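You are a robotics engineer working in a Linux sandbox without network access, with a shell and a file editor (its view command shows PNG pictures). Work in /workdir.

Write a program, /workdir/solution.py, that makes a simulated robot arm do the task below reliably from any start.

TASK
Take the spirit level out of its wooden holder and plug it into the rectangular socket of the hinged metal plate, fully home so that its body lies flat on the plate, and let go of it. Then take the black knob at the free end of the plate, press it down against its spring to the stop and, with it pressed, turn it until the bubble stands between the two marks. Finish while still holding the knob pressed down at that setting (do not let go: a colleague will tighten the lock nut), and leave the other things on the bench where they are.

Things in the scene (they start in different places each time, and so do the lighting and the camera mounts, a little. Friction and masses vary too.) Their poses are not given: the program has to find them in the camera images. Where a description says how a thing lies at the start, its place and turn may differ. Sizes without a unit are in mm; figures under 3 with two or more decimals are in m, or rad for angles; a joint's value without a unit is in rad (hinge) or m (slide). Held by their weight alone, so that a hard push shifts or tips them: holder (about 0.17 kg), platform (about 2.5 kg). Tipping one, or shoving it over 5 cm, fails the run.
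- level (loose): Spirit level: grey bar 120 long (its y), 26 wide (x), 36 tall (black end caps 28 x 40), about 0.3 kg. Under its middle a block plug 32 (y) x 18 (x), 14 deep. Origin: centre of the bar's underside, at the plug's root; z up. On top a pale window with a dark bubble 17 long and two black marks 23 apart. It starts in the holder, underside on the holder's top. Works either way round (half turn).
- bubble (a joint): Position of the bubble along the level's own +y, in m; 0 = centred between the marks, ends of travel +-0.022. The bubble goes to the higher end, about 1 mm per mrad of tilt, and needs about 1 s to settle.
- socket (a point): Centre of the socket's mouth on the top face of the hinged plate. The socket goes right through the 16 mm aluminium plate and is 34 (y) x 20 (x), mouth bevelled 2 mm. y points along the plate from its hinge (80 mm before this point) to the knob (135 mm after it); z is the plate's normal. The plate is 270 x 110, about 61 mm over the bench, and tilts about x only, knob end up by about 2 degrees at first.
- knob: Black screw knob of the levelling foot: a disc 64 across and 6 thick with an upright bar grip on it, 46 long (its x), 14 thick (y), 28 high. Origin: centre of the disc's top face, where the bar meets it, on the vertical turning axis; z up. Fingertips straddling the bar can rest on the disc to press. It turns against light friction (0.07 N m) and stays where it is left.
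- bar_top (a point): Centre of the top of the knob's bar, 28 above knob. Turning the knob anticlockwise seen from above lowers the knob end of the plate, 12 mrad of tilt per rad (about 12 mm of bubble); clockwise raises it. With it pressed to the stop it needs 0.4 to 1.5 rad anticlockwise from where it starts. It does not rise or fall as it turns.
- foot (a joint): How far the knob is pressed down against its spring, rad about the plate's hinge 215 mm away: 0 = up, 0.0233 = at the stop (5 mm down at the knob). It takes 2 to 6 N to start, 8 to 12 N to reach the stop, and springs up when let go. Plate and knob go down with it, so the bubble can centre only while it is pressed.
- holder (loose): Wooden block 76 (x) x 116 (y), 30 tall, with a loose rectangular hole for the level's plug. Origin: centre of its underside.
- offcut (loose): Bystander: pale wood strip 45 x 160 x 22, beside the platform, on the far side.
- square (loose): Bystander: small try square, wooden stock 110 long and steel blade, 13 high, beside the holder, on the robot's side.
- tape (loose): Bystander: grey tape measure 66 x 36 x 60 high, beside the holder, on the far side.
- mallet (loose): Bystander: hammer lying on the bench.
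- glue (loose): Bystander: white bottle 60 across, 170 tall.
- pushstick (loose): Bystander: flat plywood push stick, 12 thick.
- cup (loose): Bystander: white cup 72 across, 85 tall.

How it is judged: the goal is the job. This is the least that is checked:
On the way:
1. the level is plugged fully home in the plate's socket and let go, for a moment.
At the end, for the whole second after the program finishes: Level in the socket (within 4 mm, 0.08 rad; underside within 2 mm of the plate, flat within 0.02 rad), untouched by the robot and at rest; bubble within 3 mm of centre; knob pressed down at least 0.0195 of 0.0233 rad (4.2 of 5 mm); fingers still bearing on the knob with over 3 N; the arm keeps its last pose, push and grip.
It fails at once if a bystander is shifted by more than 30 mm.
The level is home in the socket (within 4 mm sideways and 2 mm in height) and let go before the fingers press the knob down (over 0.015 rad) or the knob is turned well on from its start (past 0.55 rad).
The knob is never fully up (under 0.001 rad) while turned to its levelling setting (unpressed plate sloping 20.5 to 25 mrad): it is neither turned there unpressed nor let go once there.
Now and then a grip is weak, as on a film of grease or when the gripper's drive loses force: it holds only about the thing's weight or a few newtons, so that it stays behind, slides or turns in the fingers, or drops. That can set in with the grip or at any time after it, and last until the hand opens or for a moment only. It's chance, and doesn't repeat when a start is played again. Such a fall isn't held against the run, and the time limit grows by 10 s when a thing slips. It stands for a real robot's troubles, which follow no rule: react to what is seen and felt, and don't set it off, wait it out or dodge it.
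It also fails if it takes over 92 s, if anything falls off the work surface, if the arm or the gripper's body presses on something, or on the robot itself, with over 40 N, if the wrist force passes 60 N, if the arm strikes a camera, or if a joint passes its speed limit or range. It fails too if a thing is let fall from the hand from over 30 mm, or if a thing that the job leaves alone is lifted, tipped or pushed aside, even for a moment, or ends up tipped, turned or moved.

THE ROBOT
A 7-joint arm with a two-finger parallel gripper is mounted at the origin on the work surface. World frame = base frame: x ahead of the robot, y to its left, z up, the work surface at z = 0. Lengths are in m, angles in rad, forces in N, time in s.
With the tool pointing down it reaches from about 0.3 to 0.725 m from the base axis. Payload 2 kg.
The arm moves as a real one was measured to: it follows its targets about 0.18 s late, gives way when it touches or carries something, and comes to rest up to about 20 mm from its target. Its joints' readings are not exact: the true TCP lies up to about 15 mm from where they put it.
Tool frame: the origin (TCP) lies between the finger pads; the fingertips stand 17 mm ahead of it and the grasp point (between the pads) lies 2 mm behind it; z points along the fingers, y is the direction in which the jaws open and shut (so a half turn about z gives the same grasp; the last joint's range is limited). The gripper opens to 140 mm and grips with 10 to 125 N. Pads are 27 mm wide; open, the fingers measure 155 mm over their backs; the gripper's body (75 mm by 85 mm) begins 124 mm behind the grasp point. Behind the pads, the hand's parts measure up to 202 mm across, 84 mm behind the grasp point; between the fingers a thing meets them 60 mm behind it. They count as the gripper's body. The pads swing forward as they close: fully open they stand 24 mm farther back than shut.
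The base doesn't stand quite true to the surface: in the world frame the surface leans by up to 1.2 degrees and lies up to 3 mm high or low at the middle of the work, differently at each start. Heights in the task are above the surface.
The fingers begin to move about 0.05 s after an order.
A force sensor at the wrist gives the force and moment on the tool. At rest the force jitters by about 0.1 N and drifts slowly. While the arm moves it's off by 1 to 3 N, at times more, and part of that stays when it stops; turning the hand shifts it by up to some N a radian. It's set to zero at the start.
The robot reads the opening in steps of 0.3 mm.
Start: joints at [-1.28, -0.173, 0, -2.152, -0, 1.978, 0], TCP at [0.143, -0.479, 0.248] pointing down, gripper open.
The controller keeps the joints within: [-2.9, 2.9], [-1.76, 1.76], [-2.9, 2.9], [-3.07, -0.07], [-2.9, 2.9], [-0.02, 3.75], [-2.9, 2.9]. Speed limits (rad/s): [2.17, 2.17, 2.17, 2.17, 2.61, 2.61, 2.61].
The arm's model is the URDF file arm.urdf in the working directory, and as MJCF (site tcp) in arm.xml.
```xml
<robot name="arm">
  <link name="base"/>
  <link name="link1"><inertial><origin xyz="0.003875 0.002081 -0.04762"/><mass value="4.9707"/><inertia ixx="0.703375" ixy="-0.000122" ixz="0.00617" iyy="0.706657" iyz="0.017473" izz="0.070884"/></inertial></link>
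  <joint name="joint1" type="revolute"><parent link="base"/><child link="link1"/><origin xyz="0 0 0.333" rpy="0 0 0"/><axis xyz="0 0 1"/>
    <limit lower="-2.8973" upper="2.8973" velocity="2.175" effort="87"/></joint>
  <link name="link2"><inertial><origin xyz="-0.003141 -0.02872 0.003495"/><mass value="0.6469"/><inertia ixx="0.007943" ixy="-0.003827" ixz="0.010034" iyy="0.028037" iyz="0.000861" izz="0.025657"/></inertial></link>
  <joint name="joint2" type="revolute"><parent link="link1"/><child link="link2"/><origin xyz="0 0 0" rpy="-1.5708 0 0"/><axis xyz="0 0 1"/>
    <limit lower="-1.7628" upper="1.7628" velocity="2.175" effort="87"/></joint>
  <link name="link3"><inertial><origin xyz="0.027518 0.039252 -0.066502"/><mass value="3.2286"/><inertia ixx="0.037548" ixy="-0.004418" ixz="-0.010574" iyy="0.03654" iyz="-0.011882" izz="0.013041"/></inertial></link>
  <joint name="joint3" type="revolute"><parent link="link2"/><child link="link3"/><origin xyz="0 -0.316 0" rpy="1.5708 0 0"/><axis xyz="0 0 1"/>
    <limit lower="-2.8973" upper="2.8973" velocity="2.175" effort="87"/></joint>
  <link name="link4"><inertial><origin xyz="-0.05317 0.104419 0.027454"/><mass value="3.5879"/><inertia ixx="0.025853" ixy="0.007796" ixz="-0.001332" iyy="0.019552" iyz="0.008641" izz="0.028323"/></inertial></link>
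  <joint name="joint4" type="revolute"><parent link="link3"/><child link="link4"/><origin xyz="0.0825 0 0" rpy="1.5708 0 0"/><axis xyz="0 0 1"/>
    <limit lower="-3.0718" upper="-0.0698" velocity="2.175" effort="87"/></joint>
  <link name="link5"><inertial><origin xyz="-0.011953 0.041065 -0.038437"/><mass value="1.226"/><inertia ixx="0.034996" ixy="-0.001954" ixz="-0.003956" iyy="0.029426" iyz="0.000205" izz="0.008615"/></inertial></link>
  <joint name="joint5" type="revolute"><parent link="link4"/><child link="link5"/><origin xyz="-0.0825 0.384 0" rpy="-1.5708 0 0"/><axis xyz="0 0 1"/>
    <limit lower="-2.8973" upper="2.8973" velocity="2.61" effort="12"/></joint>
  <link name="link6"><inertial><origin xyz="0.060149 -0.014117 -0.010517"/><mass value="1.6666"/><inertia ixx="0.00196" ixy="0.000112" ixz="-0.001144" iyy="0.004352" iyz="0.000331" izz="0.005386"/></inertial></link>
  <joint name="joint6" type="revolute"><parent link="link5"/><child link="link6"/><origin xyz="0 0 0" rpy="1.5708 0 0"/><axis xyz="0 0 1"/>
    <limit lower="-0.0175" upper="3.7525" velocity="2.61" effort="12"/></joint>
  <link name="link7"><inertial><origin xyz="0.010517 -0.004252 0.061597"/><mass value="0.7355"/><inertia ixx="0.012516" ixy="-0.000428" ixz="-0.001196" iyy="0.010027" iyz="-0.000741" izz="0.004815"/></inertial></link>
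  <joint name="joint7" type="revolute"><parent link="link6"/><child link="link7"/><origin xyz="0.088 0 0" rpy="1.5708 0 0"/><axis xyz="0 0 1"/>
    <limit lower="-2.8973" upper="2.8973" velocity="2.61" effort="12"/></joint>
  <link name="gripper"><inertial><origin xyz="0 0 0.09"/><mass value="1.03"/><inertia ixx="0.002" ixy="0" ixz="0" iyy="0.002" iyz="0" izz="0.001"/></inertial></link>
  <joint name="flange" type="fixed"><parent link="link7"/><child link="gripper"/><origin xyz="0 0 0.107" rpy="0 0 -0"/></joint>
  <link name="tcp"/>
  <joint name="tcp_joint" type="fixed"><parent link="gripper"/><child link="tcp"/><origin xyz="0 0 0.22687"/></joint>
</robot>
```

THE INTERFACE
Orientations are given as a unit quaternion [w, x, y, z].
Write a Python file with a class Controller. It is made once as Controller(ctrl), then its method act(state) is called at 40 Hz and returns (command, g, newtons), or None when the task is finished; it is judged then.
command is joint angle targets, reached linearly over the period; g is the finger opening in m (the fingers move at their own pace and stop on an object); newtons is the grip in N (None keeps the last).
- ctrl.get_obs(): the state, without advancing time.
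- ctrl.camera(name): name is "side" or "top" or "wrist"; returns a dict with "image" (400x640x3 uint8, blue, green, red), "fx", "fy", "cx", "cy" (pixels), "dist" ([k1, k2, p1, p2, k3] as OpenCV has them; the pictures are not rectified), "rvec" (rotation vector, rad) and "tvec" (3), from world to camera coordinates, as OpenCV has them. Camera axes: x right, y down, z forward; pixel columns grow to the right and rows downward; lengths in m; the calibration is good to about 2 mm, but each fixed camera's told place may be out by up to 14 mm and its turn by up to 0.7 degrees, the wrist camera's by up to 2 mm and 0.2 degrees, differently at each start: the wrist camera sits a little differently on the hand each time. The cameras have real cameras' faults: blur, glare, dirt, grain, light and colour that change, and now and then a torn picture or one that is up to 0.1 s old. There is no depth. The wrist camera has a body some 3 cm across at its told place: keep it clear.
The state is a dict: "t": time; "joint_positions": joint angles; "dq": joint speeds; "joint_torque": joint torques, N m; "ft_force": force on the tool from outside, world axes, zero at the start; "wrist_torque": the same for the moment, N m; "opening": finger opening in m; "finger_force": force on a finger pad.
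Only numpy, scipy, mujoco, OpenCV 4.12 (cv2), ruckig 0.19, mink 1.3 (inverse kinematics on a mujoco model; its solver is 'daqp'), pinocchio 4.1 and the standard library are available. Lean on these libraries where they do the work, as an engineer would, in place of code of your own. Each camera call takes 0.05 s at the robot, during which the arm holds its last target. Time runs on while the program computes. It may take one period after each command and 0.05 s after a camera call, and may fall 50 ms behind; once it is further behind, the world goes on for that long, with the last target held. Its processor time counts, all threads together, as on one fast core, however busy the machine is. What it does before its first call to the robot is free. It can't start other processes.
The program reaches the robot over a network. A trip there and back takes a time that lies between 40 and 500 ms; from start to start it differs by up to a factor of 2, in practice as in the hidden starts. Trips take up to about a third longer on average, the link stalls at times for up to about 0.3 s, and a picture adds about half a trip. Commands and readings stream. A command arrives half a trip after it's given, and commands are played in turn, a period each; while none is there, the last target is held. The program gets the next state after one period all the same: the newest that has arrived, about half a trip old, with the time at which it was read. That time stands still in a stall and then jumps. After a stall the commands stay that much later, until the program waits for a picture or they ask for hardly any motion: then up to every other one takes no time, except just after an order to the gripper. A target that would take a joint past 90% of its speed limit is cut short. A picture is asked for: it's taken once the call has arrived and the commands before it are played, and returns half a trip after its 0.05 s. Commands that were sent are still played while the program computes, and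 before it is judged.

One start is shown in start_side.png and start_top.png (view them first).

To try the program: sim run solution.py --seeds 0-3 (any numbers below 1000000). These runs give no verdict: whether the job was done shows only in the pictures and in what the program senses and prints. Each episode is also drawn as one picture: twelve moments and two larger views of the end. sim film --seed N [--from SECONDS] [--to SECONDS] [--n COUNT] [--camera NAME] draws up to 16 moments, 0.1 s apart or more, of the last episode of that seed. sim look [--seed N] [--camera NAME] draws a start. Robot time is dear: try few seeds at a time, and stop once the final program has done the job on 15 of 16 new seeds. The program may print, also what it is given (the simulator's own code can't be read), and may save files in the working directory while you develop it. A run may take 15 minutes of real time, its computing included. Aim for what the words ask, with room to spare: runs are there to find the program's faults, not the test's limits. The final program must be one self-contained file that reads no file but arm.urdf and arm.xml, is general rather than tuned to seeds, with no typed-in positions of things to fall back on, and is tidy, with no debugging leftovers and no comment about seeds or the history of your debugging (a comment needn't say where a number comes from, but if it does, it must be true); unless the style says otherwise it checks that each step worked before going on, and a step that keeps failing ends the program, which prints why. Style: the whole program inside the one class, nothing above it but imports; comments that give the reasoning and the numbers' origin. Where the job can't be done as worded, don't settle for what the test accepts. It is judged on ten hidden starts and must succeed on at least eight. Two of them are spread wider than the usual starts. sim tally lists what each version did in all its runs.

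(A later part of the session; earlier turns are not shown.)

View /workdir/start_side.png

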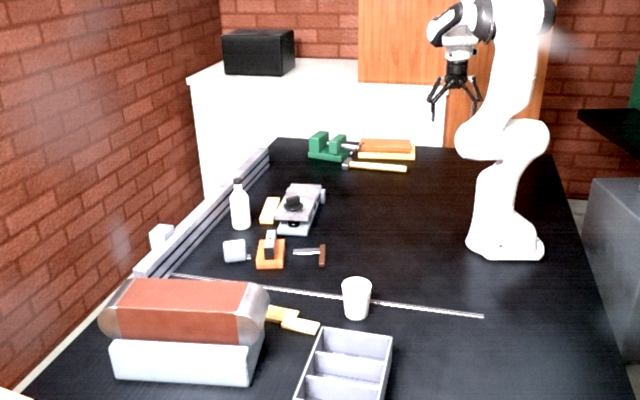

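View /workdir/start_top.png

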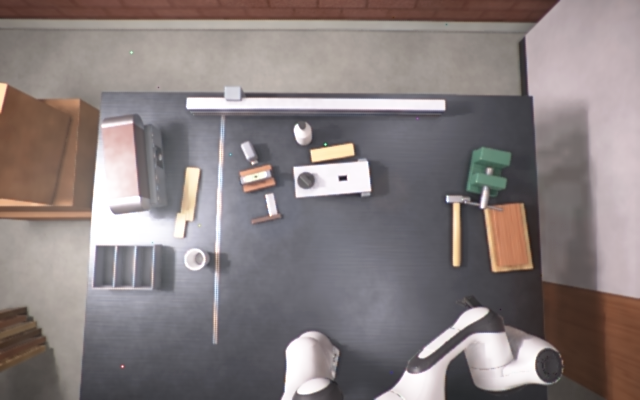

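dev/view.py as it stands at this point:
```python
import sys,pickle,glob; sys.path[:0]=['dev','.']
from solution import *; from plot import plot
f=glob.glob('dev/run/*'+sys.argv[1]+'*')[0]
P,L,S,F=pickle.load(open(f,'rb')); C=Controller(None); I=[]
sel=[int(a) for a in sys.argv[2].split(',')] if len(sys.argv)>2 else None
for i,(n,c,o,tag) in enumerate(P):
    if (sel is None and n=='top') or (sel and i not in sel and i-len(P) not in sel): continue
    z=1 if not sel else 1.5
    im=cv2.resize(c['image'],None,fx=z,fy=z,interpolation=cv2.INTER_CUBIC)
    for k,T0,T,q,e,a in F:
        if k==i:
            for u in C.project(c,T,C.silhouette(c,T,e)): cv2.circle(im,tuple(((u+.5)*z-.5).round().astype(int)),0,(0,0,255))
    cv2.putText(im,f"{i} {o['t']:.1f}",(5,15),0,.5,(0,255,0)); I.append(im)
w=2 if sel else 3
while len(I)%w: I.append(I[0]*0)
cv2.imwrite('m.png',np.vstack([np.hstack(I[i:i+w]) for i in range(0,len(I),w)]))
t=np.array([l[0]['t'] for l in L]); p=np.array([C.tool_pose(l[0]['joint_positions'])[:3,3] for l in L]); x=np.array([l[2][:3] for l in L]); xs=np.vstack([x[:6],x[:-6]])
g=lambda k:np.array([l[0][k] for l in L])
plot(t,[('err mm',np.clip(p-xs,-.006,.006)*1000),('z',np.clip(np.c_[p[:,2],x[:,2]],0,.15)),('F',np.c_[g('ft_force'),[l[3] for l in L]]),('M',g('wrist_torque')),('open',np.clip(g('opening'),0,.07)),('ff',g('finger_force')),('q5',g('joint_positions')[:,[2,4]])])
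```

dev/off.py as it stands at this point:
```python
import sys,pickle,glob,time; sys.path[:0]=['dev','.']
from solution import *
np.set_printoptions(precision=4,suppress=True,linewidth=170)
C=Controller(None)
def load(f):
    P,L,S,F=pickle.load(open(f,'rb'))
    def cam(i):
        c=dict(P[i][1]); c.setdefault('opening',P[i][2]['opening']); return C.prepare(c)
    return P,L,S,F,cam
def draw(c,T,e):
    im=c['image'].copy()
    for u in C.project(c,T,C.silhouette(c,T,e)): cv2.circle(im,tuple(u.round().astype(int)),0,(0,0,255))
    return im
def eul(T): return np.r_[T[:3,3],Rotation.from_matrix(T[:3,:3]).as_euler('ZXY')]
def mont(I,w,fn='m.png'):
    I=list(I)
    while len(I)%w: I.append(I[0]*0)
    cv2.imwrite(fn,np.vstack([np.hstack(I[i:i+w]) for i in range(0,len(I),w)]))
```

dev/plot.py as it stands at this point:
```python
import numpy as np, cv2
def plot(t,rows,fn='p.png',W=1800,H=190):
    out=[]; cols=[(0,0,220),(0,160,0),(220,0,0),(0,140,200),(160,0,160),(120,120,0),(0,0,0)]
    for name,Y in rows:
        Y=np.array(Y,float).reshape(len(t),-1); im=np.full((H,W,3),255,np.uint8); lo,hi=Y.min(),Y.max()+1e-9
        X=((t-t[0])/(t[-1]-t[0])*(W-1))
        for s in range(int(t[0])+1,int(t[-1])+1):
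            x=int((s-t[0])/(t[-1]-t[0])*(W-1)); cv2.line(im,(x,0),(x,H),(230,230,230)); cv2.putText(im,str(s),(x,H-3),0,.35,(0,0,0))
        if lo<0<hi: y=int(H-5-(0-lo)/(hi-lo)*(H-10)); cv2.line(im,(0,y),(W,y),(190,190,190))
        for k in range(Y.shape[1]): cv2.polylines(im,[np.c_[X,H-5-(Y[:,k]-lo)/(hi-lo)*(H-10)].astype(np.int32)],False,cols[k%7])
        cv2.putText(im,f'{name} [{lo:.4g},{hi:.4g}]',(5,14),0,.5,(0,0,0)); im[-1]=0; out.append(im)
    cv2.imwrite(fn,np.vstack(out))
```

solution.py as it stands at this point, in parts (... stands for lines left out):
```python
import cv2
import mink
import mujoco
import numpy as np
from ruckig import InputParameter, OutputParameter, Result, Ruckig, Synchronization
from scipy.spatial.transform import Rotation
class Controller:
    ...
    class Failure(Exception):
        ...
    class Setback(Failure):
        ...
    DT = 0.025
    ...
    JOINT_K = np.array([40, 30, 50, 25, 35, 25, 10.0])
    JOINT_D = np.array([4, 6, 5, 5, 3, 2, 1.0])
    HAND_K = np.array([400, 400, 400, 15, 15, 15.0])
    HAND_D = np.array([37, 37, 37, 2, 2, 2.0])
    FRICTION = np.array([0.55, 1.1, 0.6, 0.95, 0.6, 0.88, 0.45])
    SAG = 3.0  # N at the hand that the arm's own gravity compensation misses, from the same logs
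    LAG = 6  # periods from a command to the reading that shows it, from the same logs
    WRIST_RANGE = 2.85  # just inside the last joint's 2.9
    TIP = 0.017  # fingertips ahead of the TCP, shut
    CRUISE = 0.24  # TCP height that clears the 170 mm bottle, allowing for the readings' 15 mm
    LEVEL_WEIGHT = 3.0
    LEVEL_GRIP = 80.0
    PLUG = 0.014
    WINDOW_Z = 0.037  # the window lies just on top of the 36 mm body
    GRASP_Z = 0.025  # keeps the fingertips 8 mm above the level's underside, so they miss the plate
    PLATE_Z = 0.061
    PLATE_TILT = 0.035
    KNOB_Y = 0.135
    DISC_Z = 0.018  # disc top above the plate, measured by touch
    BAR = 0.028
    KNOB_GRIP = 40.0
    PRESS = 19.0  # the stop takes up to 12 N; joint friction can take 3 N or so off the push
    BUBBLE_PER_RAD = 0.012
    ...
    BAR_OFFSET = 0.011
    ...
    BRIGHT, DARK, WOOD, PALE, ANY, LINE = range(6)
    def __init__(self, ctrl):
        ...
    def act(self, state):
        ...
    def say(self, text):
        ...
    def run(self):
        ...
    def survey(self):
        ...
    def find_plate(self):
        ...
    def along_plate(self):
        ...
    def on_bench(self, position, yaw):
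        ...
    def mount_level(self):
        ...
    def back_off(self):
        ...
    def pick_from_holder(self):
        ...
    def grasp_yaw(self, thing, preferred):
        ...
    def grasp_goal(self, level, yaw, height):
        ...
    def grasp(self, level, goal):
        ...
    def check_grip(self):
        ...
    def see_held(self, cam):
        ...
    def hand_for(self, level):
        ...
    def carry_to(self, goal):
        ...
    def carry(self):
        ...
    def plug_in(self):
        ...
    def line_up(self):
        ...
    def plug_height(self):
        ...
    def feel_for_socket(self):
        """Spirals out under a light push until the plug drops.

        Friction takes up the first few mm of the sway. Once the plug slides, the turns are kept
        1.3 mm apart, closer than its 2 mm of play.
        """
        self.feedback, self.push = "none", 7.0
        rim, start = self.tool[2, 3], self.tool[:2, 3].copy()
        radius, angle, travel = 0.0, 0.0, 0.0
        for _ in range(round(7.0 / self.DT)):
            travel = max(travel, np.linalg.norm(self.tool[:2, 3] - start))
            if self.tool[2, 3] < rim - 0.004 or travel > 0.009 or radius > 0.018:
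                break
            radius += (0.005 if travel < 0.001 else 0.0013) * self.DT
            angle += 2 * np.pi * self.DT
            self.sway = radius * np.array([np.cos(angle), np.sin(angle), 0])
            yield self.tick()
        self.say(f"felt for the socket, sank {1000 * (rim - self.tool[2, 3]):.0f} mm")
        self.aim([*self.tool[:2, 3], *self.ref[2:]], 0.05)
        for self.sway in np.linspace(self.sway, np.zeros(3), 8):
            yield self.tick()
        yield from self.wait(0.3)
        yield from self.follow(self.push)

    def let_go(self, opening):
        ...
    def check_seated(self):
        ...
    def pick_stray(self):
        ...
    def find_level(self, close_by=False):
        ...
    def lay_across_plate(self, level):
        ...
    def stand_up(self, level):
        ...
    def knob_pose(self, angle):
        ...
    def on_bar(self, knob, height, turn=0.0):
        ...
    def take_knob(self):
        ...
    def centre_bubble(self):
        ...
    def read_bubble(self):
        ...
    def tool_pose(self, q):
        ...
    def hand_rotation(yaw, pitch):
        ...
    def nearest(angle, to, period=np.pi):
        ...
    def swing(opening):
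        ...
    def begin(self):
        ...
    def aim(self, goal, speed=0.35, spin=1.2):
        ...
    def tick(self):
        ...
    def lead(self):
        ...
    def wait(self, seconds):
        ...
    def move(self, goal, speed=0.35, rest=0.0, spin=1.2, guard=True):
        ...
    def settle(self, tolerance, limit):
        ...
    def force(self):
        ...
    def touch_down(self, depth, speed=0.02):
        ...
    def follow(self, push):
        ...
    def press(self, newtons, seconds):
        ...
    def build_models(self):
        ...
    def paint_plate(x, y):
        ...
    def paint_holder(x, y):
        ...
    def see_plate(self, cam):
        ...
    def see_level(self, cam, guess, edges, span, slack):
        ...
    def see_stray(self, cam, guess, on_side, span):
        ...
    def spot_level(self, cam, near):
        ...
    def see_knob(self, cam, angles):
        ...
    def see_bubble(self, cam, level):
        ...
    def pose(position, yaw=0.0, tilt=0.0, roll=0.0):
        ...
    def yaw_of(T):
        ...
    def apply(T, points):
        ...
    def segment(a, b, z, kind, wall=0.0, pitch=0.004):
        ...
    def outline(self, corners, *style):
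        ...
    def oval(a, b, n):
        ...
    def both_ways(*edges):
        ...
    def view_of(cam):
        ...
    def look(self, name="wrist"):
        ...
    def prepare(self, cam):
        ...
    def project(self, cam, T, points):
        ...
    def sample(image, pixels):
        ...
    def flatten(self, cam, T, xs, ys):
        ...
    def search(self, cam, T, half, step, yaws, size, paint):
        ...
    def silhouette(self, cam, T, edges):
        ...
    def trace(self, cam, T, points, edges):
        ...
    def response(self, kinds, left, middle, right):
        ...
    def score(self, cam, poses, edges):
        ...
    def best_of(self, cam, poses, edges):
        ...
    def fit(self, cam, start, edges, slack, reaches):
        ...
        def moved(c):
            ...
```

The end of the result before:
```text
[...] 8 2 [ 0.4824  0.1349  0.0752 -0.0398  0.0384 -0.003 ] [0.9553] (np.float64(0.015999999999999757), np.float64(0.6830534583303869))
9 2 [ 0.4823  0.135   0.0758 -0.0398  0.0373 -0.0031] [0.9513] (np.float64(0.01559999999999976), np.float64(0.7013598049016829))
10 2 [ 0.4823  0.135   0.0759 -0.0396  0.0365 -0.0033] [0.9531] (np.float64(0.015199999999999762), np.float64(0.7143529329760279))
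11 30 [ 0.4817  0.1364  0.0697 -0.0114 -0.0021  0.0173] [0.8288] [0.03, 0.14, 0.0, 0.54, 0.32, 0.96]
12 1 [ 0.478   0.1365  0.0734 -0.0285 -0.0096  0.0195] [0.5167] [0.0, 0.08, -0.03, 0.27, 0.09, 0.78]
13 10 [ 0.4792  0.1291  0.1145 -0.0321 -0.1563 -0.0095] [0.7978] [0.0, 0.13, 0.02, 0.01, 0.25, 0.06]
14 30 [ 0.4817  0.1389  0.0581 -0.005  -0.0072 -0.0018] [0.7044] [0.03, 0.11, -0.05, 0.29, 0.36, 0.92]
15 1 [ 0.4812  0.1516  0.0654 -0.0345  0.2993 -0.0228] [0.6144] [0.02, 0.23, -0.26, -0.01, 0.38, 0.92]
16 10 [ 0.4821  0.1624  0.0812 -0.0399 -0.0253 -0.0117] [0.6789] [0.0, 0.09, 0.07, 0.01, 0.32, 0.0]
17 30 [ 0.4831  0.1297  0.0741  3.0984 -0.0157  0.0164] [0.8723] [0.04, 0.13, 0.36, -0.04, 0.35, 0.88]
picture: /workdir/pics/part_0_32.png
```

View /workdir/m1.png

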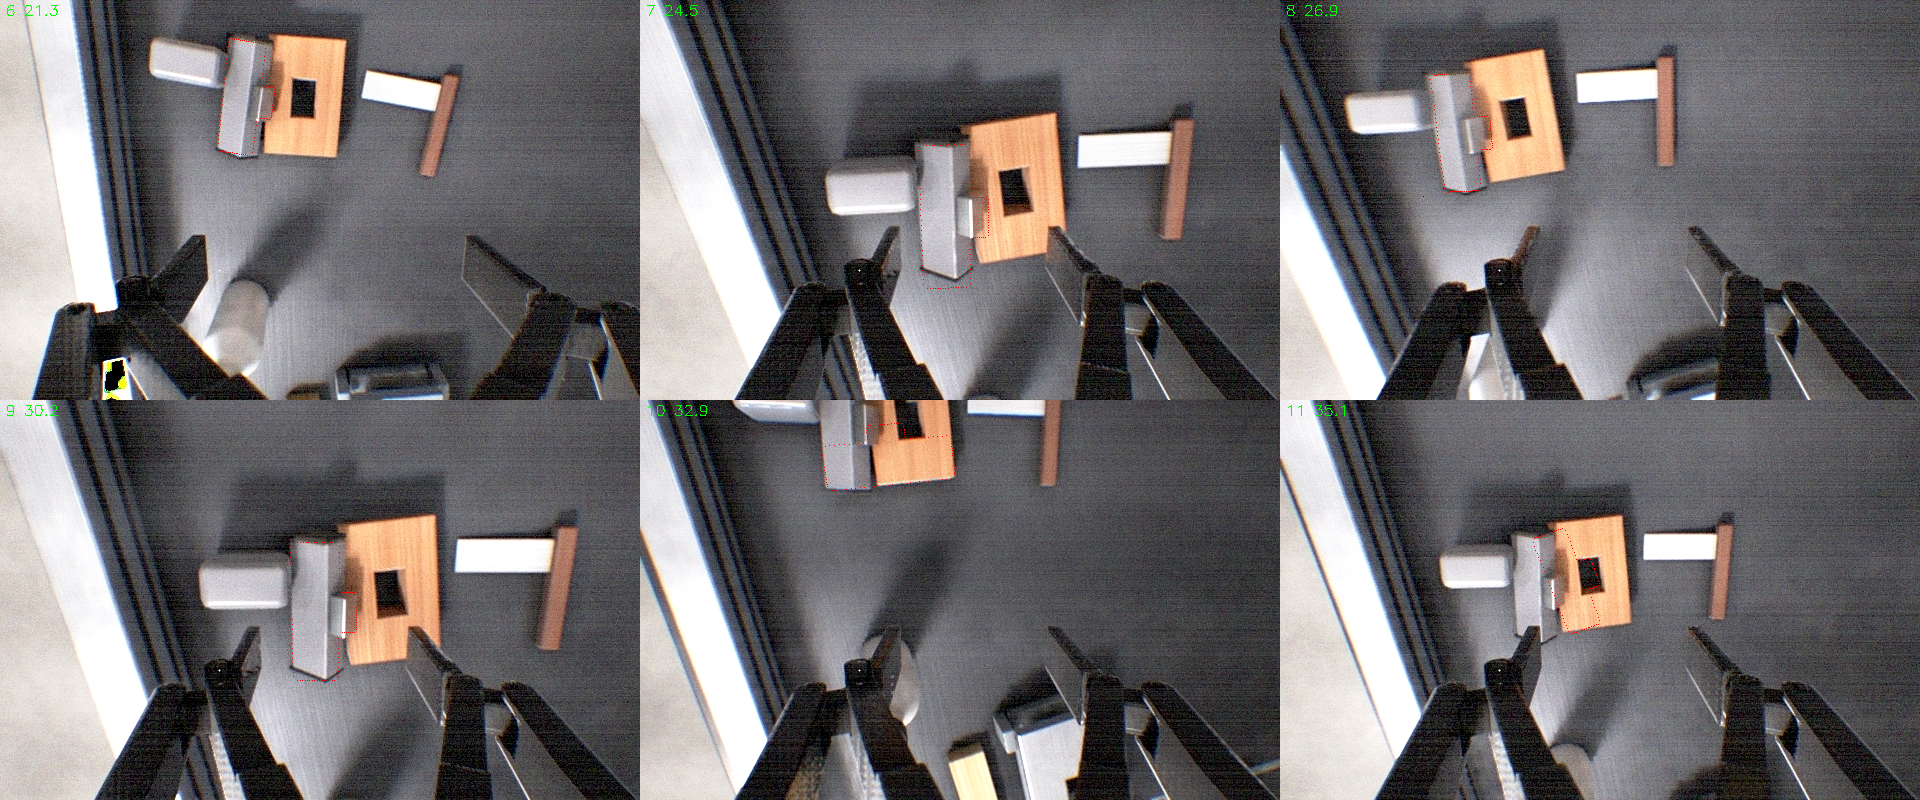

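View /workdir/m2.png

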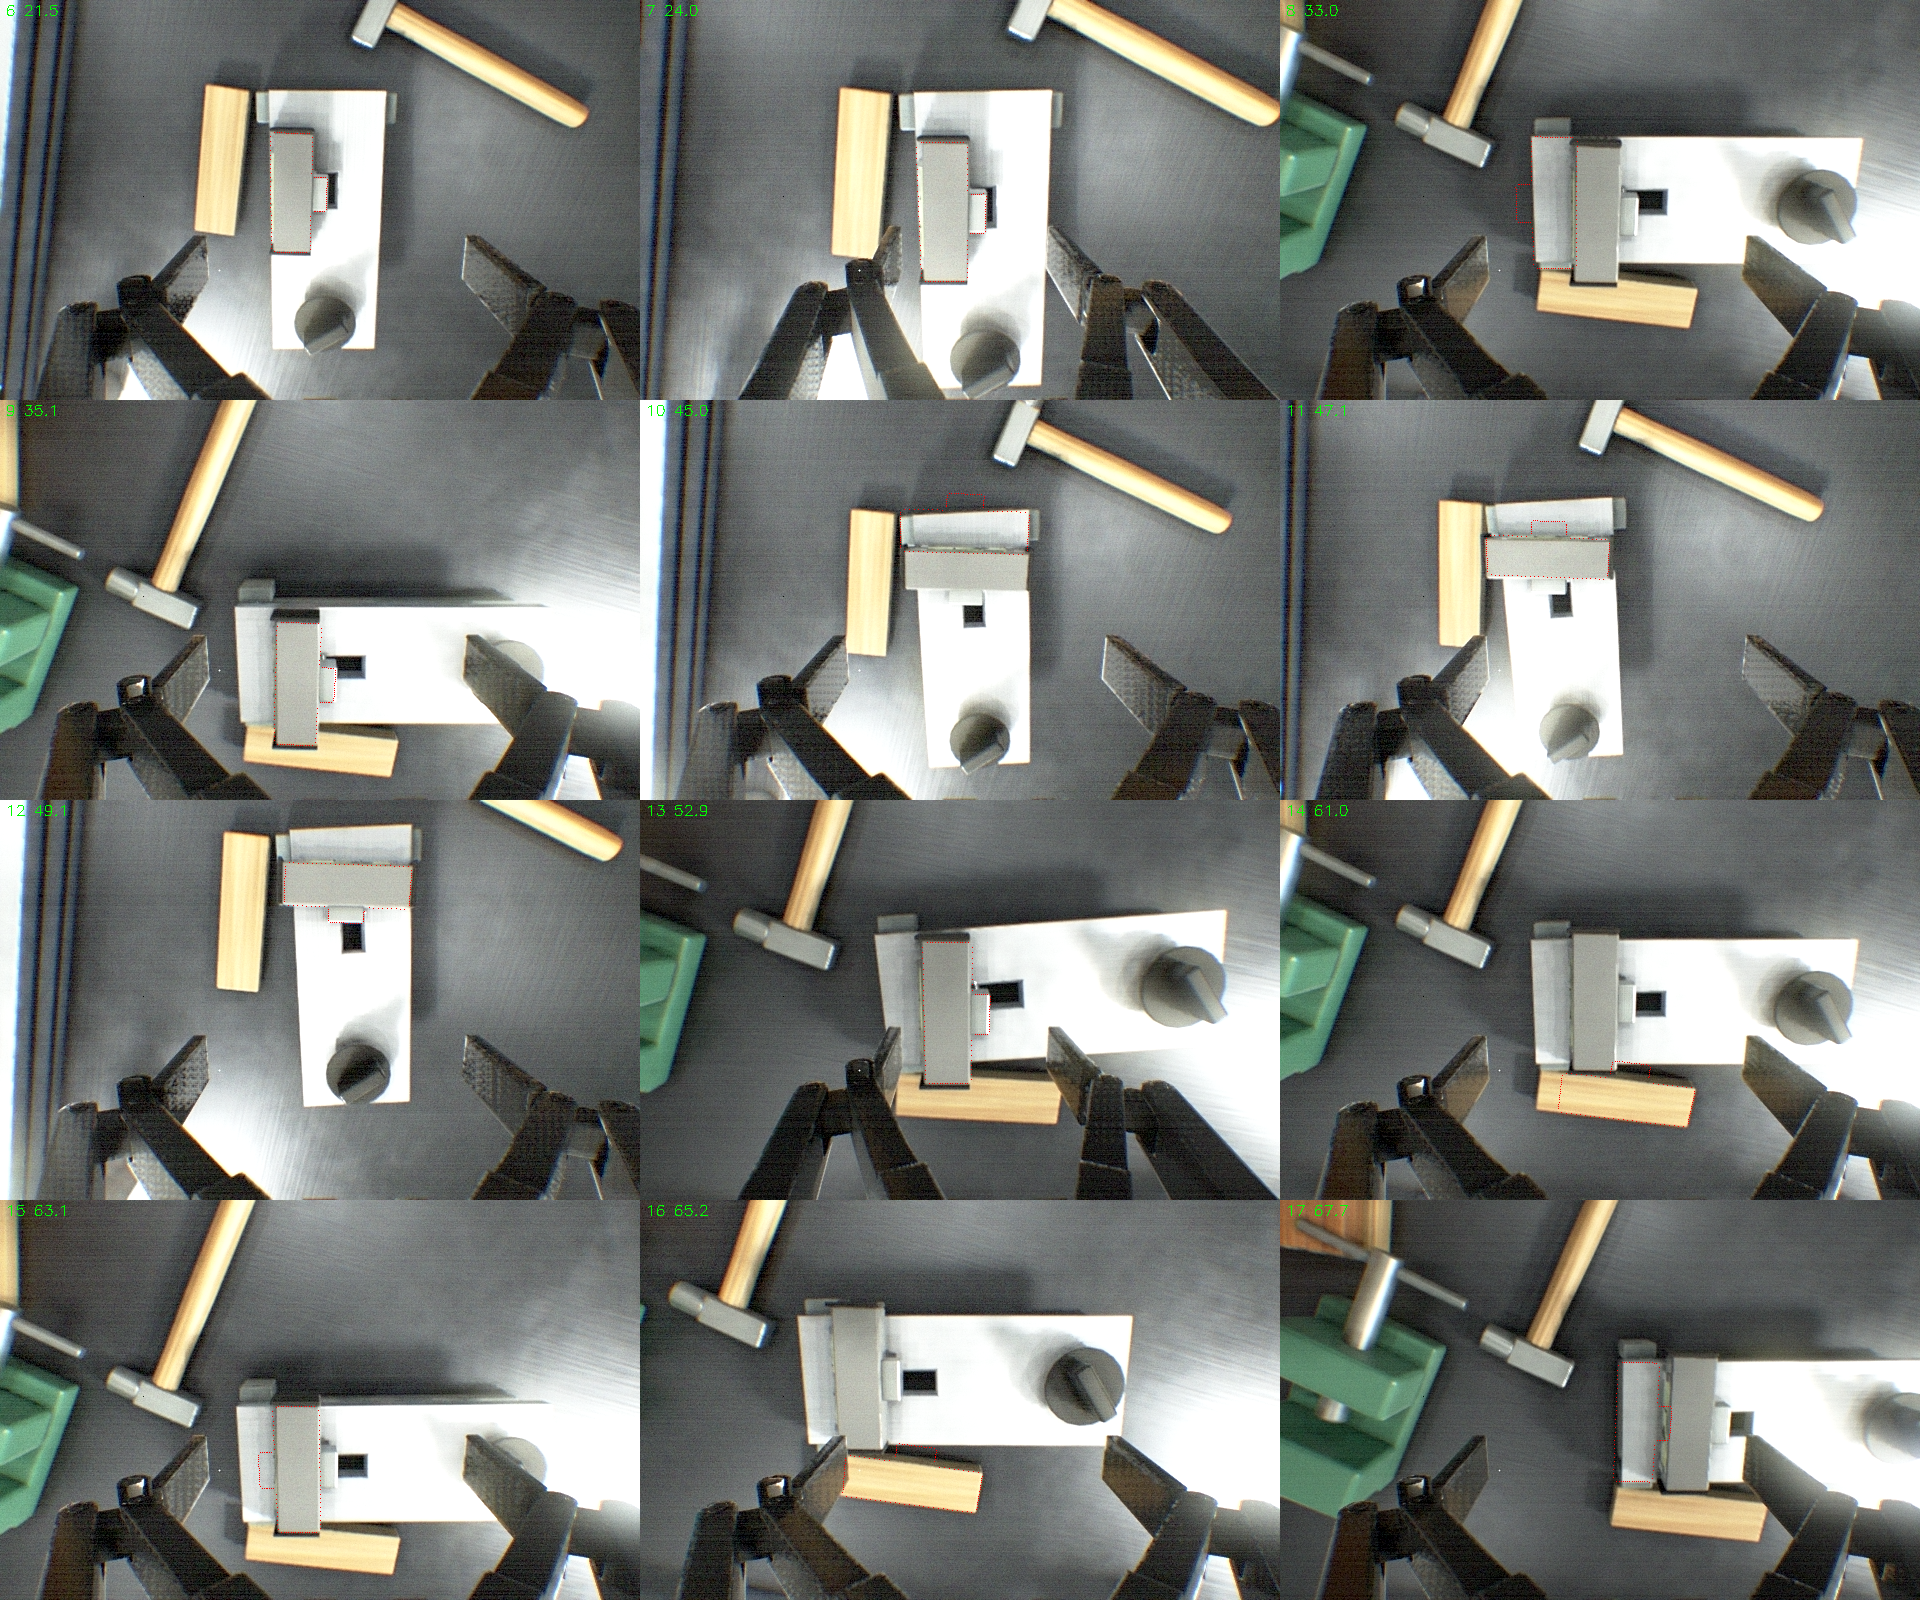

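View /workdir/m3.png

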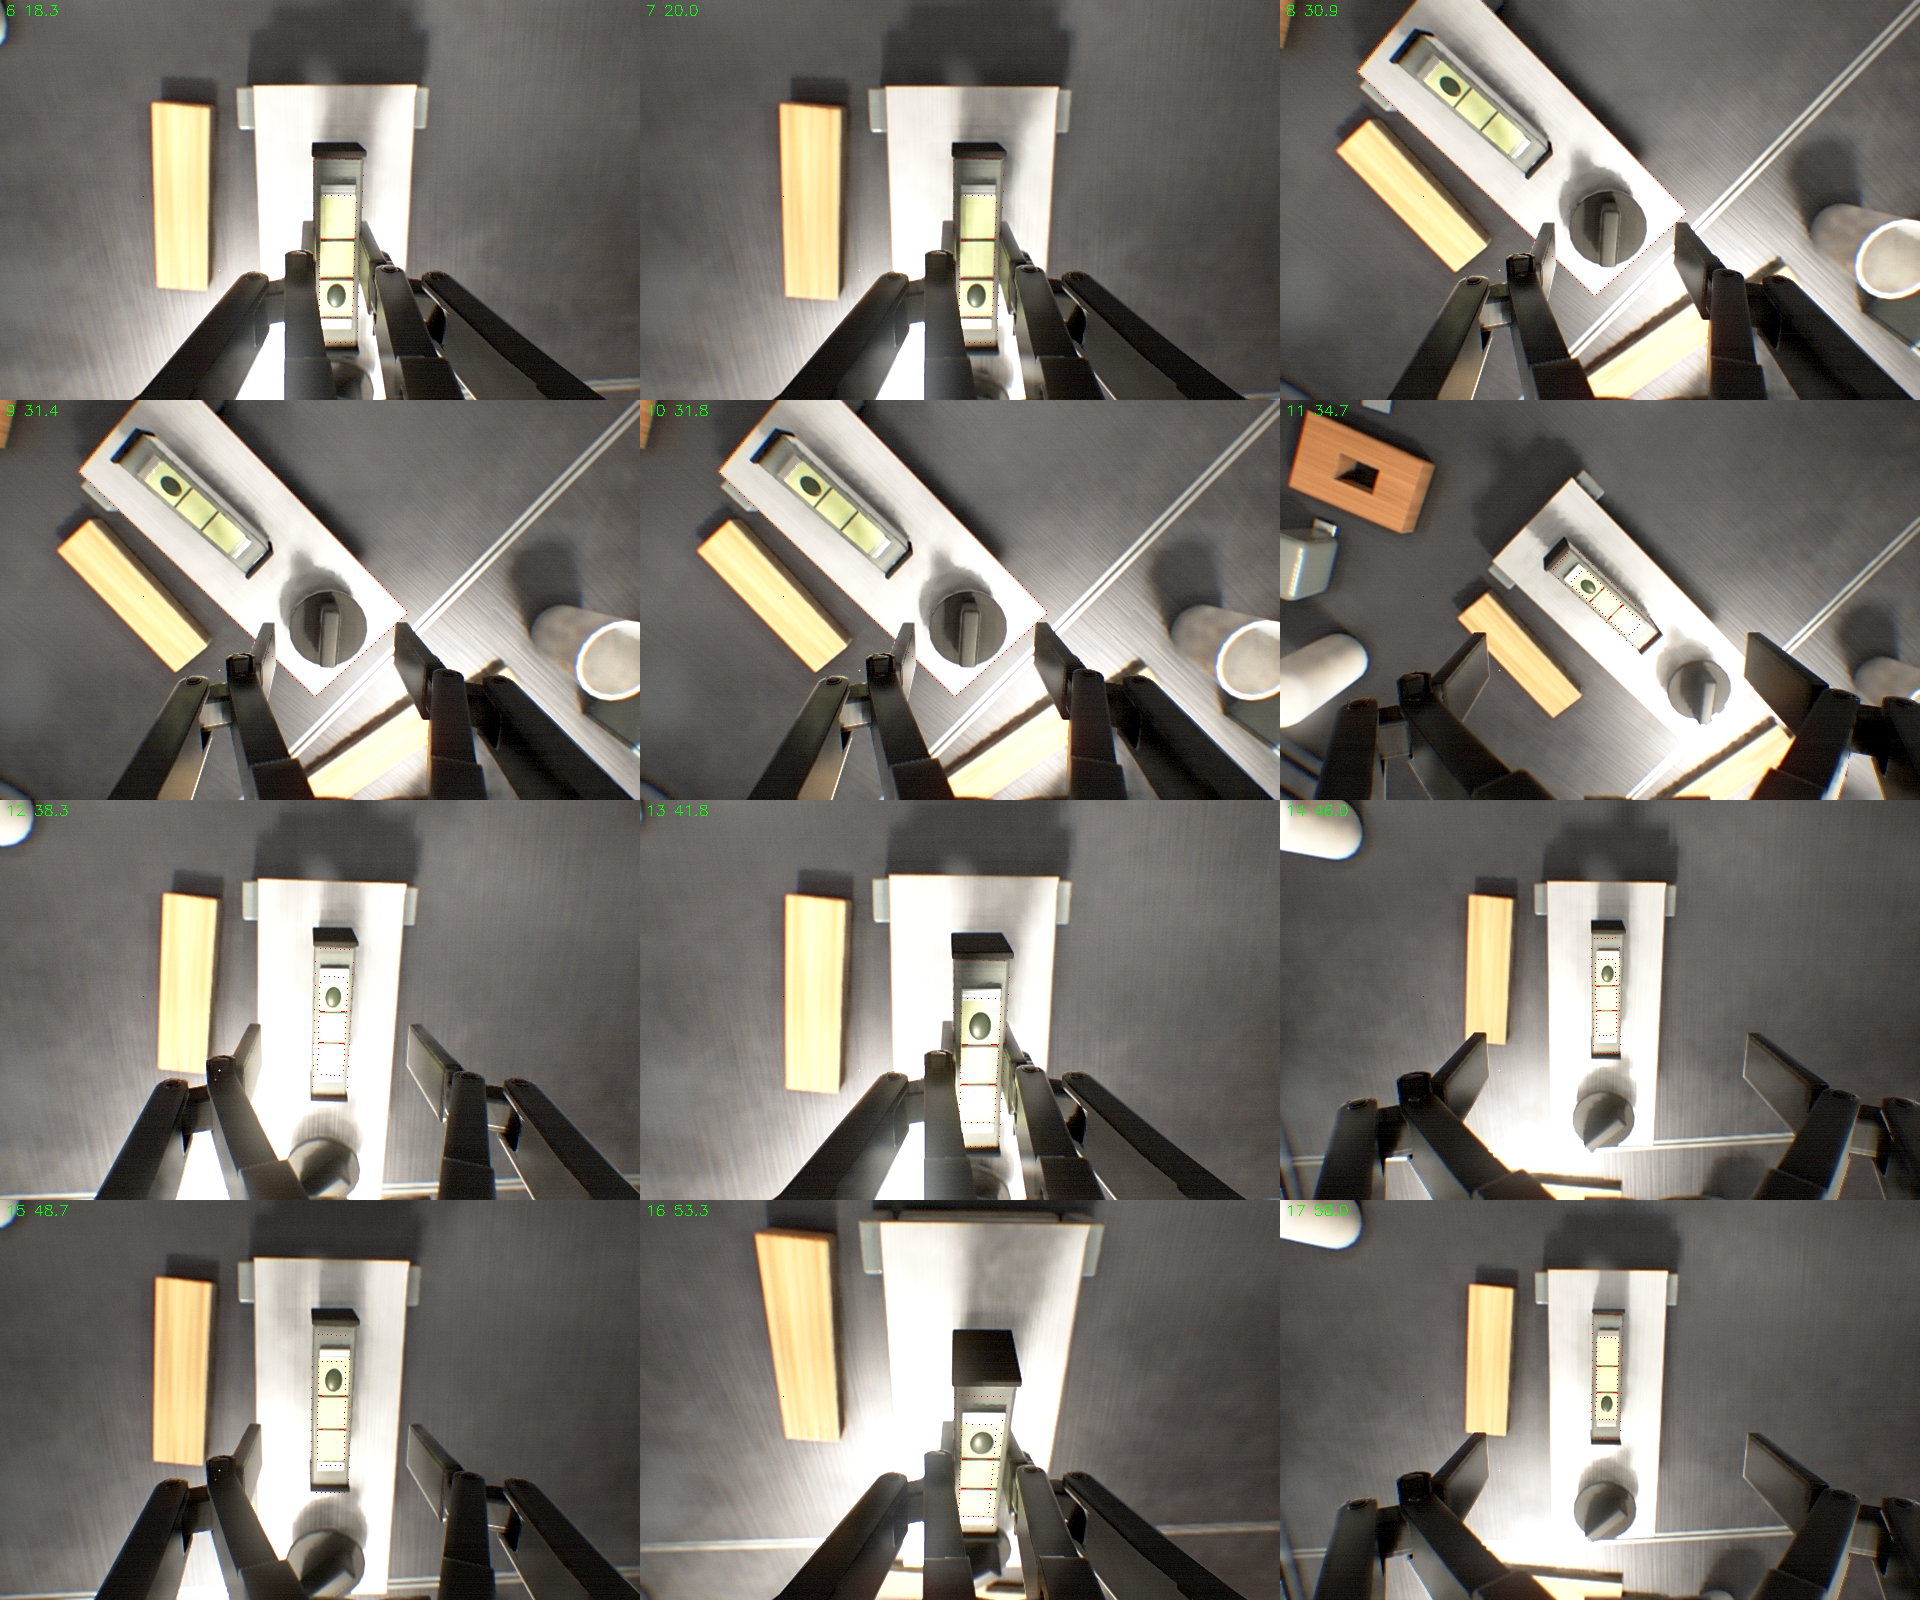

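```bash
cd /workdir; python3 dev/view.py 3156 5,6,7,8; python3 - <<'E'
import sys; sys.path.insert(0,'dev')
from off import *
from plot import plot
P,L,S,F,cam=load(glob.glob('dev/run/*3156*')[0])
for k in (4,5,6,7):
    c=cam(k)
    for x in F:
        if x[0]==k: print(k,len(x[4]),round(x[3],2),C.score(c,x[2][None],x[4]).round(2),eul(np.linalg.inv(c['tool'])@x[2]) if len(x[4])!=152 else eul(x[2]))
pl=[x for x in F if x[0]==7 and len(x[4])==152][0][2]; held=np.linalg.inv(cam(7)['tool'])@[x for x in F if x[0]==7][0][2]
ls=[l for l in L if 16<l[0]['t']<29]; T=[np.linalg.inv(pl)@C.tool_pose(l[0]['joint_positions'])@held for l in ls]; g=lambda k:np.array([l[0][k] for l in ls])
plot(g('t'),[('tip',np.clip([(t@[0,0,-.014,1])[:3]*1000 for t in T],-15,10)),('rot',np.clip([eul(t)[3:] for t in T],-.06,.06)),('F',g('ft_force')),('M',g('wrist_torque')),('o',g('opening')),('ff',g('finger_force'))])
E
```

View /workdir/p.png

```text
4 130 0.8 [0.92] [ 0.0016 -0.0002  0.0257 -1.567  -0.0042  3.1408]
5 106 0.85 [0.81] [ 0.0002 -0.0016  0.0282 -1.574  -0.0029  3.1413]
5 106 0.45 [0.56] [-0.0119 -0.0017  0.0328 -1.5832  0.3526 -3.1387]
5 106 0.68 [0.66] [-0.013  -0.0011  0.0134 -1.5604  0.2199  3.138 ]
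5 106 0.7 [0.76] [-0.0095 -0.0013  0.0179 -1.5679  0.1618  3.1402]
5 106 0.85 [0.81] [-0.0031 -0.0015  0.0252 -1.5691  0.0625  3.1406]
5 106 0.76 [0.81] [ 0.0013 -0.0019  0.0315 -1.5742  0.0084  3.1411]
5 106 0.77 [0.74] [ 0.0066 -0.0023  0.0383 -1.5733 -0.0616  3.1413]
5 106 0.65 [0.72] [ 0.0122 -0.0022  0.0451 -1.5722 -0.1362  3.1415]
5 106 0.52 [0.56] [ 0.0091 -0.0018  0.021  -1.5777 -0.2715  3.14  ]
5 106 0.55 [0.58] [ 0.0227 -0.002   0.0435 -1.5763 -0.421   3.1404]
6 106 0.79 [0.84] [ 0.0005 -0.0015  0.0283 -1.5694 -0.0027  3.1408]
6 106 0.5 [0.58] [-0.0123 -0.0015  0.0329 -1.5785  0.3613 -3.1393]
6 106 0.5 [0.51] [-0.0015 -0.0013  0.0213 -1.5719  0.2449  3.1413]
6 106 0.9 [0.86] [-0.0047 -0.0014  0.0243 -1.5729  0.0925  3.1414]
6 106 0.92 [0.86] [-0.0028 -0.0015  0.0269 -1.5737  0.0654  3.141 ]
6 106 0.84 [0.86] [ 0.0018 -0.0017  0.0314 -1.5669 -0.0162  3.1405]
6 106 0.73 [0.79] [ 0.0052 -0.0021  0.0367 -1.5665 -0.0492  3.1407]
6 106 0.76 [0.77] [ 0.0112 -0.0023  0.0446 -1.5888 -0.124   3.1377]
6 106 0.64 [0.6] [ 0.0154 -0.0021  0.0403 -1.5669 -0.2869  3.1414]
6 106 0.54 [0.49] [ 0.0171 -0.002   0.0381 -1.5585 -0.3567 -3.1385]
6 152 1.0 [0.59] [ 0.4802  0.1306  0.0747 -0.0376  0.0391 -0.0031]
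7 106 0.84 [0.84] [ 0.0005 -0.0015  0.0283 -1.569  -0.0024  3.1403]
7 106 0.52 [0.6] [-0.0134 -0.0018  0.0309 -1.5821  0.3721 -3.1382]
7 106 0.78 [0.73] [-0.0121 -0.0012  0.0156 -1.5651  0.2109  3.1394]
7 106 0.79 [0.83] [-0.0083 -0.0013  0.0202 -1.5697  0.1468  3.1403]
7 106 0.9 [0.87] [-0.0035 -0.0014  0.026  -1.5715  0.0767  3.1401]
7 106 0.8 [0.86] [ 0.0018 -0.0017  0.0312 -1.5674 -0.0174  3.1399]
7 106 0.75 [0.82] [ 0.0053 -0.002   0.0366 -1.571  -0.0514  3.1398]
7 106 0.77 [0.78] [ 0.0111 -0.0022  0.0446 -1.5873 -0.1228  3.1374]
7 106 0.64 [0.62] [ 0.0152 -0.0021  0.0405 -1.5666 -0.2773  3.1409]
7 106 0.56 [0.51] [ 0.0168 -0.002   0.0387 -1.5595 -0.3392 -3.1396]
7 152 1.0 [0.56] [ 0.4799  0.1312  0.0739 -0.0365  0.0393 -0.0033]
```

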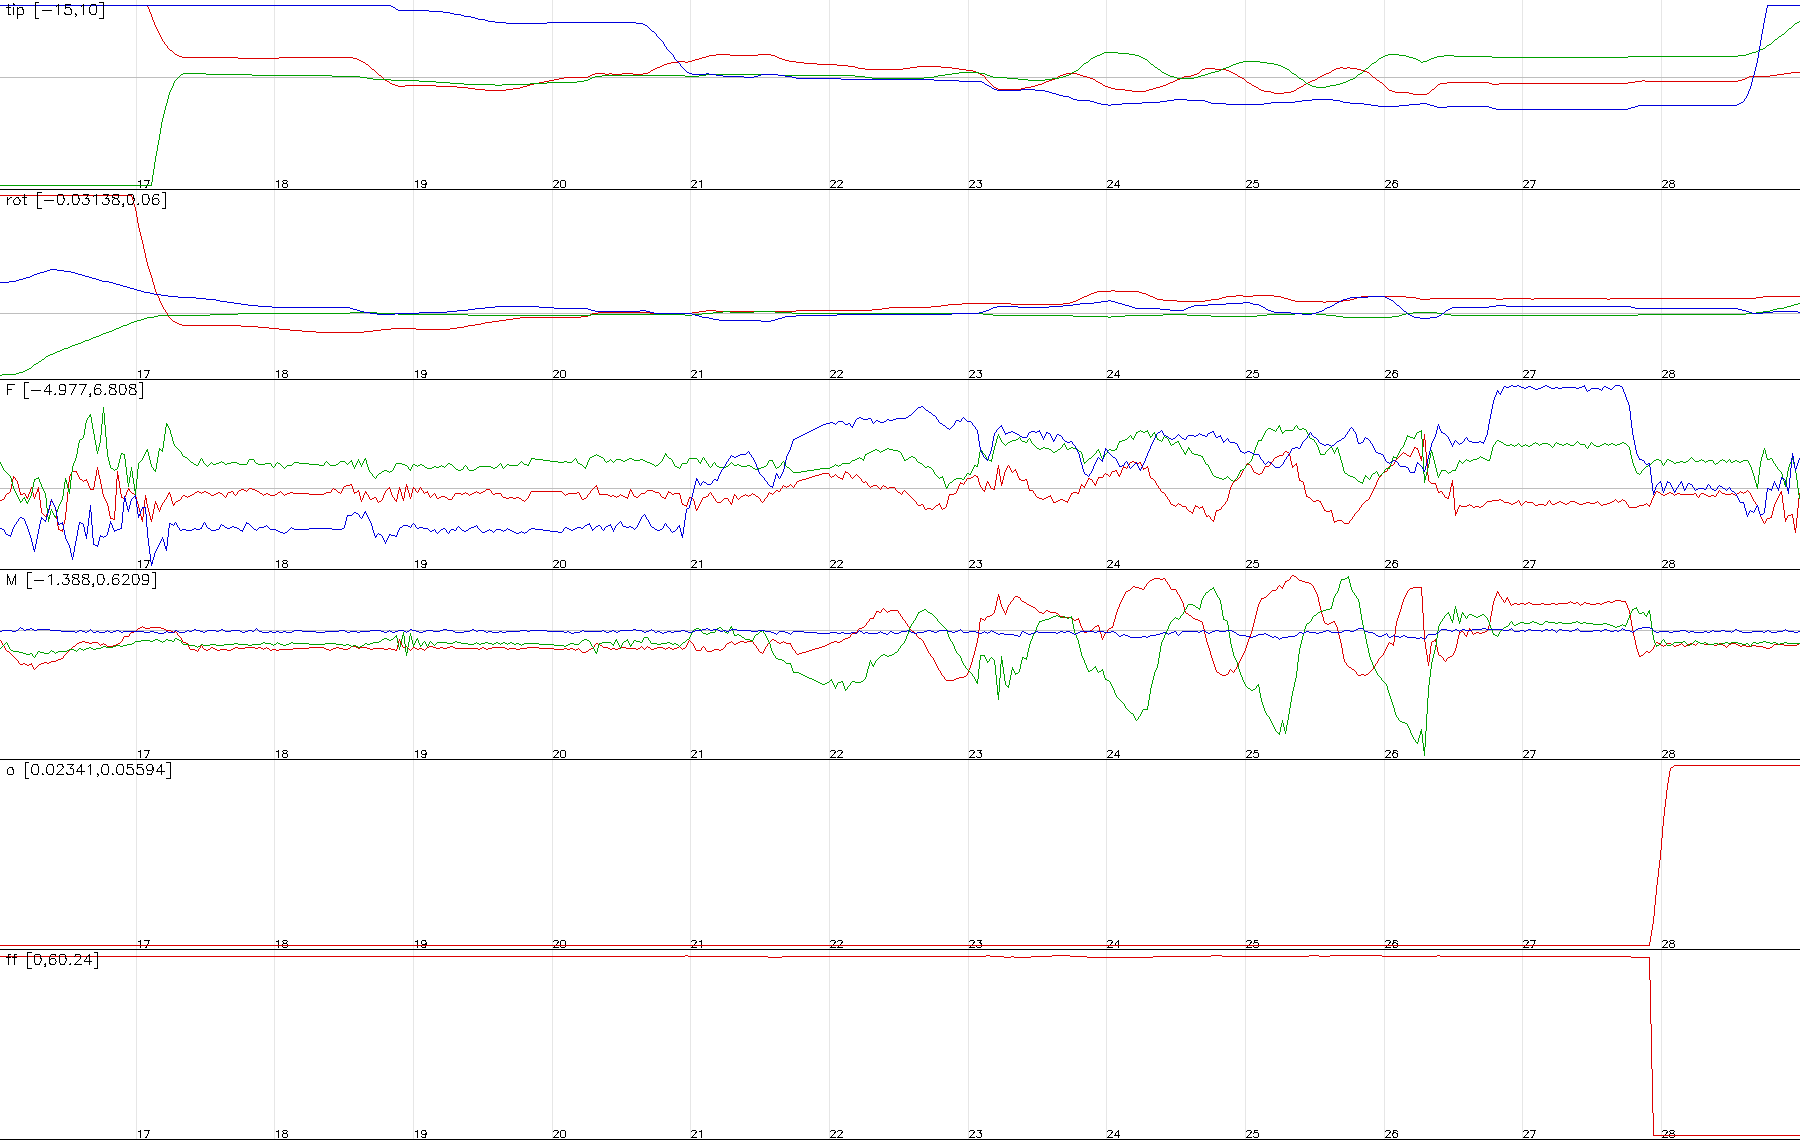

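```bash
cd /workdir; mkdir -p dev/rec; mv dev/run/* dev/rec/; python3 - <<'E'
s=open('solution.py').read()
a=s.index("        self.feedback, self.push = \"none\", 7.0"); b=s.index("        self.say(f\"felt for the socket")
s=s[:a]+'''        self.feedback, self.push = "none", 8.0
        rim = self.tool[2, 3]
        lowest, centre = rim - 0.001, self.tool[:2, 3].copy()
        radius, angle, travel = 0.0, 0.0, 0.0
        for _ in range(round(8.0 / self.DT)):
            travel = max(travel, np.linalg.norm(self.tool[:2, 3] - centre))
            if self.tool[2, 3] < rim - self.PLUG / 2 or travel > 0.009 or radius > 0.018:
                break
            if self.tool[2, 3] < lowest - 0.0003:  # on the bevel: downhill leads to the socket
                lowest, centre = self.tool[2, 3], self.tool[:2, 3].copy()
                self.aim([*centre, *self.ref[2:]], 0.02)
            radius += (0.005 if travel < 0.001 else 0.0013) * self.DT
            angle += 2 * np.pi * self.DT
            self.sway = radius * np.array([np.cos(angle), np.sin(angle), 0])
            yield self.tick()
'''+s[b:]
open('solution.py','w').write(s)
E
cat > dev/spiral.py <<'E'

Logged=Controller
class Controller(Logged):
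    def rep(s,tag):
        c=s.look(); pl,_=s.fit(c,s.plate,s.plate_edges,[.01,.01,.001,.003,.003,.03],(12,6,3,2)); tip=lambda p:((np.linalg.inv(p)@c['tool']@s.held@[0,0,-.014,1])[:3]*1000).round(1)
        s.say(f'  {tag} fk {tip(s.plate)} seen {tip(pl)}')
    def plug_in(s):
        for off in ((0,0),(0,-.002),(0,.003)):
            yield from s.line_up(); yield from s.move(s.ref+[*off,0,0,0],.05); yield from s.settle(.0008,1)
            yield from s.touch_down(.045); s.rep(f'touch {off}')
            if s.plug_height()>.007: yield from s.feel_for_socket()
            s.feedback='none'; yield from s.press(8,.6); s.rep('home')
            if off==(0,0):
                for d in ((0,1),(0,-1),(1,0),(-1,0)):
                    for s.sway in np.linspace(s.sway,[.02*d[0],.02*d[1],0],20): yield s.tick()
                    yield from s.wait(.4); s.rep(f'wall {d}')
                for s.sway in np.linspace(s.sway,[0,0,0],20): yield s.tick()
            s.push=0; yield from s.move([*s.ref[:2],s.plate[2,3]+.05,*s.ref[3:]],.1); s.feedback='all'; yield from s.wait(.3)
        raise s.Failure('x')
E
cat solution.py dev/logger.py dev/spiral.py > dev/l1.py; sim run dev/l1.py --seeds 36,16,41,11
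```

```text
seed 36: ran (48.22 s, 1.78 s of it while the program computed)
  peaks (forces smoothed over 0.04 s; joint_speed as a share of its limit): {'wrist_N': 10.0, 'joint_speed': 0.43}
  printed:
      4.5 s  socket at [0.483 0.13  0.073]
     15.5 s  level in hand
     21.4 s    touch (0, 0) fk [3.9 0.8 2.5] seen [4.2 0.8 3.1]
     23.5 s  felt for the socket, sank 7 mm
     24.9 s    home fk [ -2.4  -0.4 -12.3] seen [ -0.5  -0.  -11.7]
     25.9 s    wall (0, 1) fk [ -3.8   5.4 -12.8] seen [ -1.3   2.  -12.1]
     26.9 s    wall (0, -1) fk [ -2.5  -8.3 -11.5] seen [ -0.4  -0.1 -10.9]
     27.9 s    wall (1, 0) fk [  2.4  -5.8 -11.9] seen [  1.8   1.1 -11.4]
     28.9 s    wall (-1, 0) fk [-10.8  -2.6 -11.8] seen [-12.    1.6 -11.8]
     33.7 s    touch (0, -0.002) fk [ 0.2 -2.1  2.9] seen [ 0.4 -2.3  3.2]
     38.4 s  felt for the socket, sank 7 mm
     39.8 s    home fk [ -3.4  -2.  -11.5] seen [ -0.5  -0.1 -11.1]
     45.2 s    touch (0, 0.003) fk [  1.2   2.4 -10.7] seen [  1.5   1.9 -10.3]
     45.9 s    home fk [  0.5   2.2 -11.1] seen [  0.9   1.8 -10.8]
     46.9 s  stopped: x
    dev/run/23689_10148_4688.pkl
seed 16: ran (53.18 s, 1.8 s of it while the program computed)
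  peaks (forces smoothed over 0.04 s; joint_speed as a share of its limit): {'wrist_N': 10.26, 'joint_speed': 0.36}
  printed:
      4.5 s  socket at [ 0.677 -0.18   0.078]
     14.8 s  level in hand
     23.2 s    touch (0, 0) fk [ -1.2   0.1 -12.7] seen [ -1.1  -0.3 -12.6]
     24.0 s    home fk [ -1.3   0.1 -12.9] seen [ -1.1  -0.3 -12.9]
     25.0 s    wall (0, 1) fk [ -0.5   3.  -14. ] seen [ -0.3   2.  -13.7]
     26.1 s    wall (0, -1) fk [ -0.3  -0.5 -12. ] seen [  0.   -0.2 -11.8]
     27.1 s    wall (1, 0) fk [  1.3   0.6 -12.5] seen [  1.1   0.3 -12.2]
     28.1 s    wall (-1, 0) fk [ -4.8   0.4 -13. ] seen [ -2.4  -0.2 -12.8]
     34.0 s    touch (0, -0.002) fk [ 0.9 -2.2  1. ] seen [ 1.  -2.3  1.1]
     39.8 s  felt for the socket, sank 7 mm
     41.1 s    home fk [ -3.6  -0.7 -12.9] seen [ -1.9  -0.3 -12.7]
     46.4 s    touch (0, 0.003) fk [-1.4  2.8  0.5] seen [-1.4  2.6  0.6]
     49.5 s  felt for the socket, sank 8 mm
     50.8 s    home fk [ -1.7   0.9 -12.9] seen [ -1.5   0.3 -12.7]
     51.8 s  stopped: x
    dev/run/23695_10152_5183.pkl
seed 41: ran (48.88 s, 1.75 s of it while the program computed)
  peaks (forces smoothed over 0.04 s; joint_speed as a share of its limit): {'wrist_N': 11.26, 'joint_speed': 0.34}
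  printed:
      4.7 s  socket at [0.646 0.038 0.08 ]
     15.6 s  level in hand
     21.6 s    touch (0, 0) fk [ 0.1 -0.4 -2.6] seen [ 0.3 -0.7 -1.6]
     24.3 s  felt for the socket, sank 8 mm
     25.6 s    home fk [ -2.    2.5 -17.1] seen [ -1.5   1.7 -15.8]
     26.7 s    wall (0, 1) fk [ -1.8   4.6 -17.3] seen [ -1.4   2.8 -16. ]
     27.7 s    wall (0, -1) fk [ -1.9   0.8 -16.3] seen [ -1.2   0.9 -15.1]
     28.7 s    wall (1, 0) fk [  1.    1.3 -16.1] seen [  1.2   1.2 -14.9]
     29.7 s    wall (-1, 0) fk [ -6.1   3.3 -16.6] seen [ -2.1   1.8 -15.4]
     34.5 s    touch (0, -0.002) fk [-0.3 -2.2 -0.9] seen [ 0.  -2.5 -0.1]
     39.2 s  felt for the socket, sank 7 mm
     40.6 s    home fk [ -3.8   0.4 -15.4] seen [ -1.1   1.2 -14.5]
     45.8 s    touch (0, 0.003) fk [  0.8   2.2 -13.6] seen [  1.1   1.6 -12.9]
     46.5 s    home fk [  0.4   2.3 -14. ] seen [  0.8   1.8 -13.4]
     47.5 s  stopped: x
    dev/run/23691_10155_4753.pkl
seed 11: ran (55.51 s, 1.8 s of it while the program computed)
  peaks (forces smoothed over 0.04 s; joint_speed as a share of its limit): {'wrist_N': 12.7, 'joint_speed': 0.59}
  printed:
      4.5 s  socket at [0.412 0.262 0.071]
     15.2 s  level in hand
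     21.9 s    touch (0, 0) fk [ 2.3  0.6 -1.7] seen [ 2.6  0.4 -0.6]
     24.1 s  felt for the socket, sank 7 mm
     25.4 s    home fk [ -3.2  -2.3 -15.3] seen [ -1.9  -1.1 -13.9]
     26.5 s    wall (0, 1) fk [ -4.5   2.1 -15.8] seen [ -2.5   0.6 -14.4]
     27.5 s    wall (0, -1) fk [ -0.9 -10.6 -13.8] seen [ -0.8  -1.2 -12.5]
     28.5 s    wall (1, 0) fk [  0.9  -8.2 -15.5] seen [  0.5   0.7 -14.2]
     29.6 s    wall (-1, 0) fk [-11.6  -8.  -13.9] seen [ -5.2  -0.4 -13.9]
     34.8 s    touch (0, -0.002) fk [ 1.2 -1.7  0.3] seen [ 1.6 -1.7  1.1]
     37.9 s  felt for the socket, sank 7 mm
     39.3 s    home fk [ -2.   -7.8 -12.7] seen [ -0.4  -1.7 -11.8]
     44.8 s    touch (0, 0.003) fk [2.2 4.9 1.9] seen [2.3 4.4 2.4]
     51.8 s  felt for the socket, sank 7 mm
     53.2 s    home fk [ -2.2  -2.4 -11.9] seen [ -1.5  -1.8 -11.2]
     54.1 s  stopped: x
    dev/run/23697_10153_5415.pkl
seed 11 drawn, picture: /workdir/pics/film_36_11.png
seed 16 drawn, picture: /workdir/pics/film_36_16.png
seed 36 drawn, picture: /workdir/pics/film_36_36.png
seed 41 drawn, picture: /workdir/pics/film_36_41.png
4 run
```

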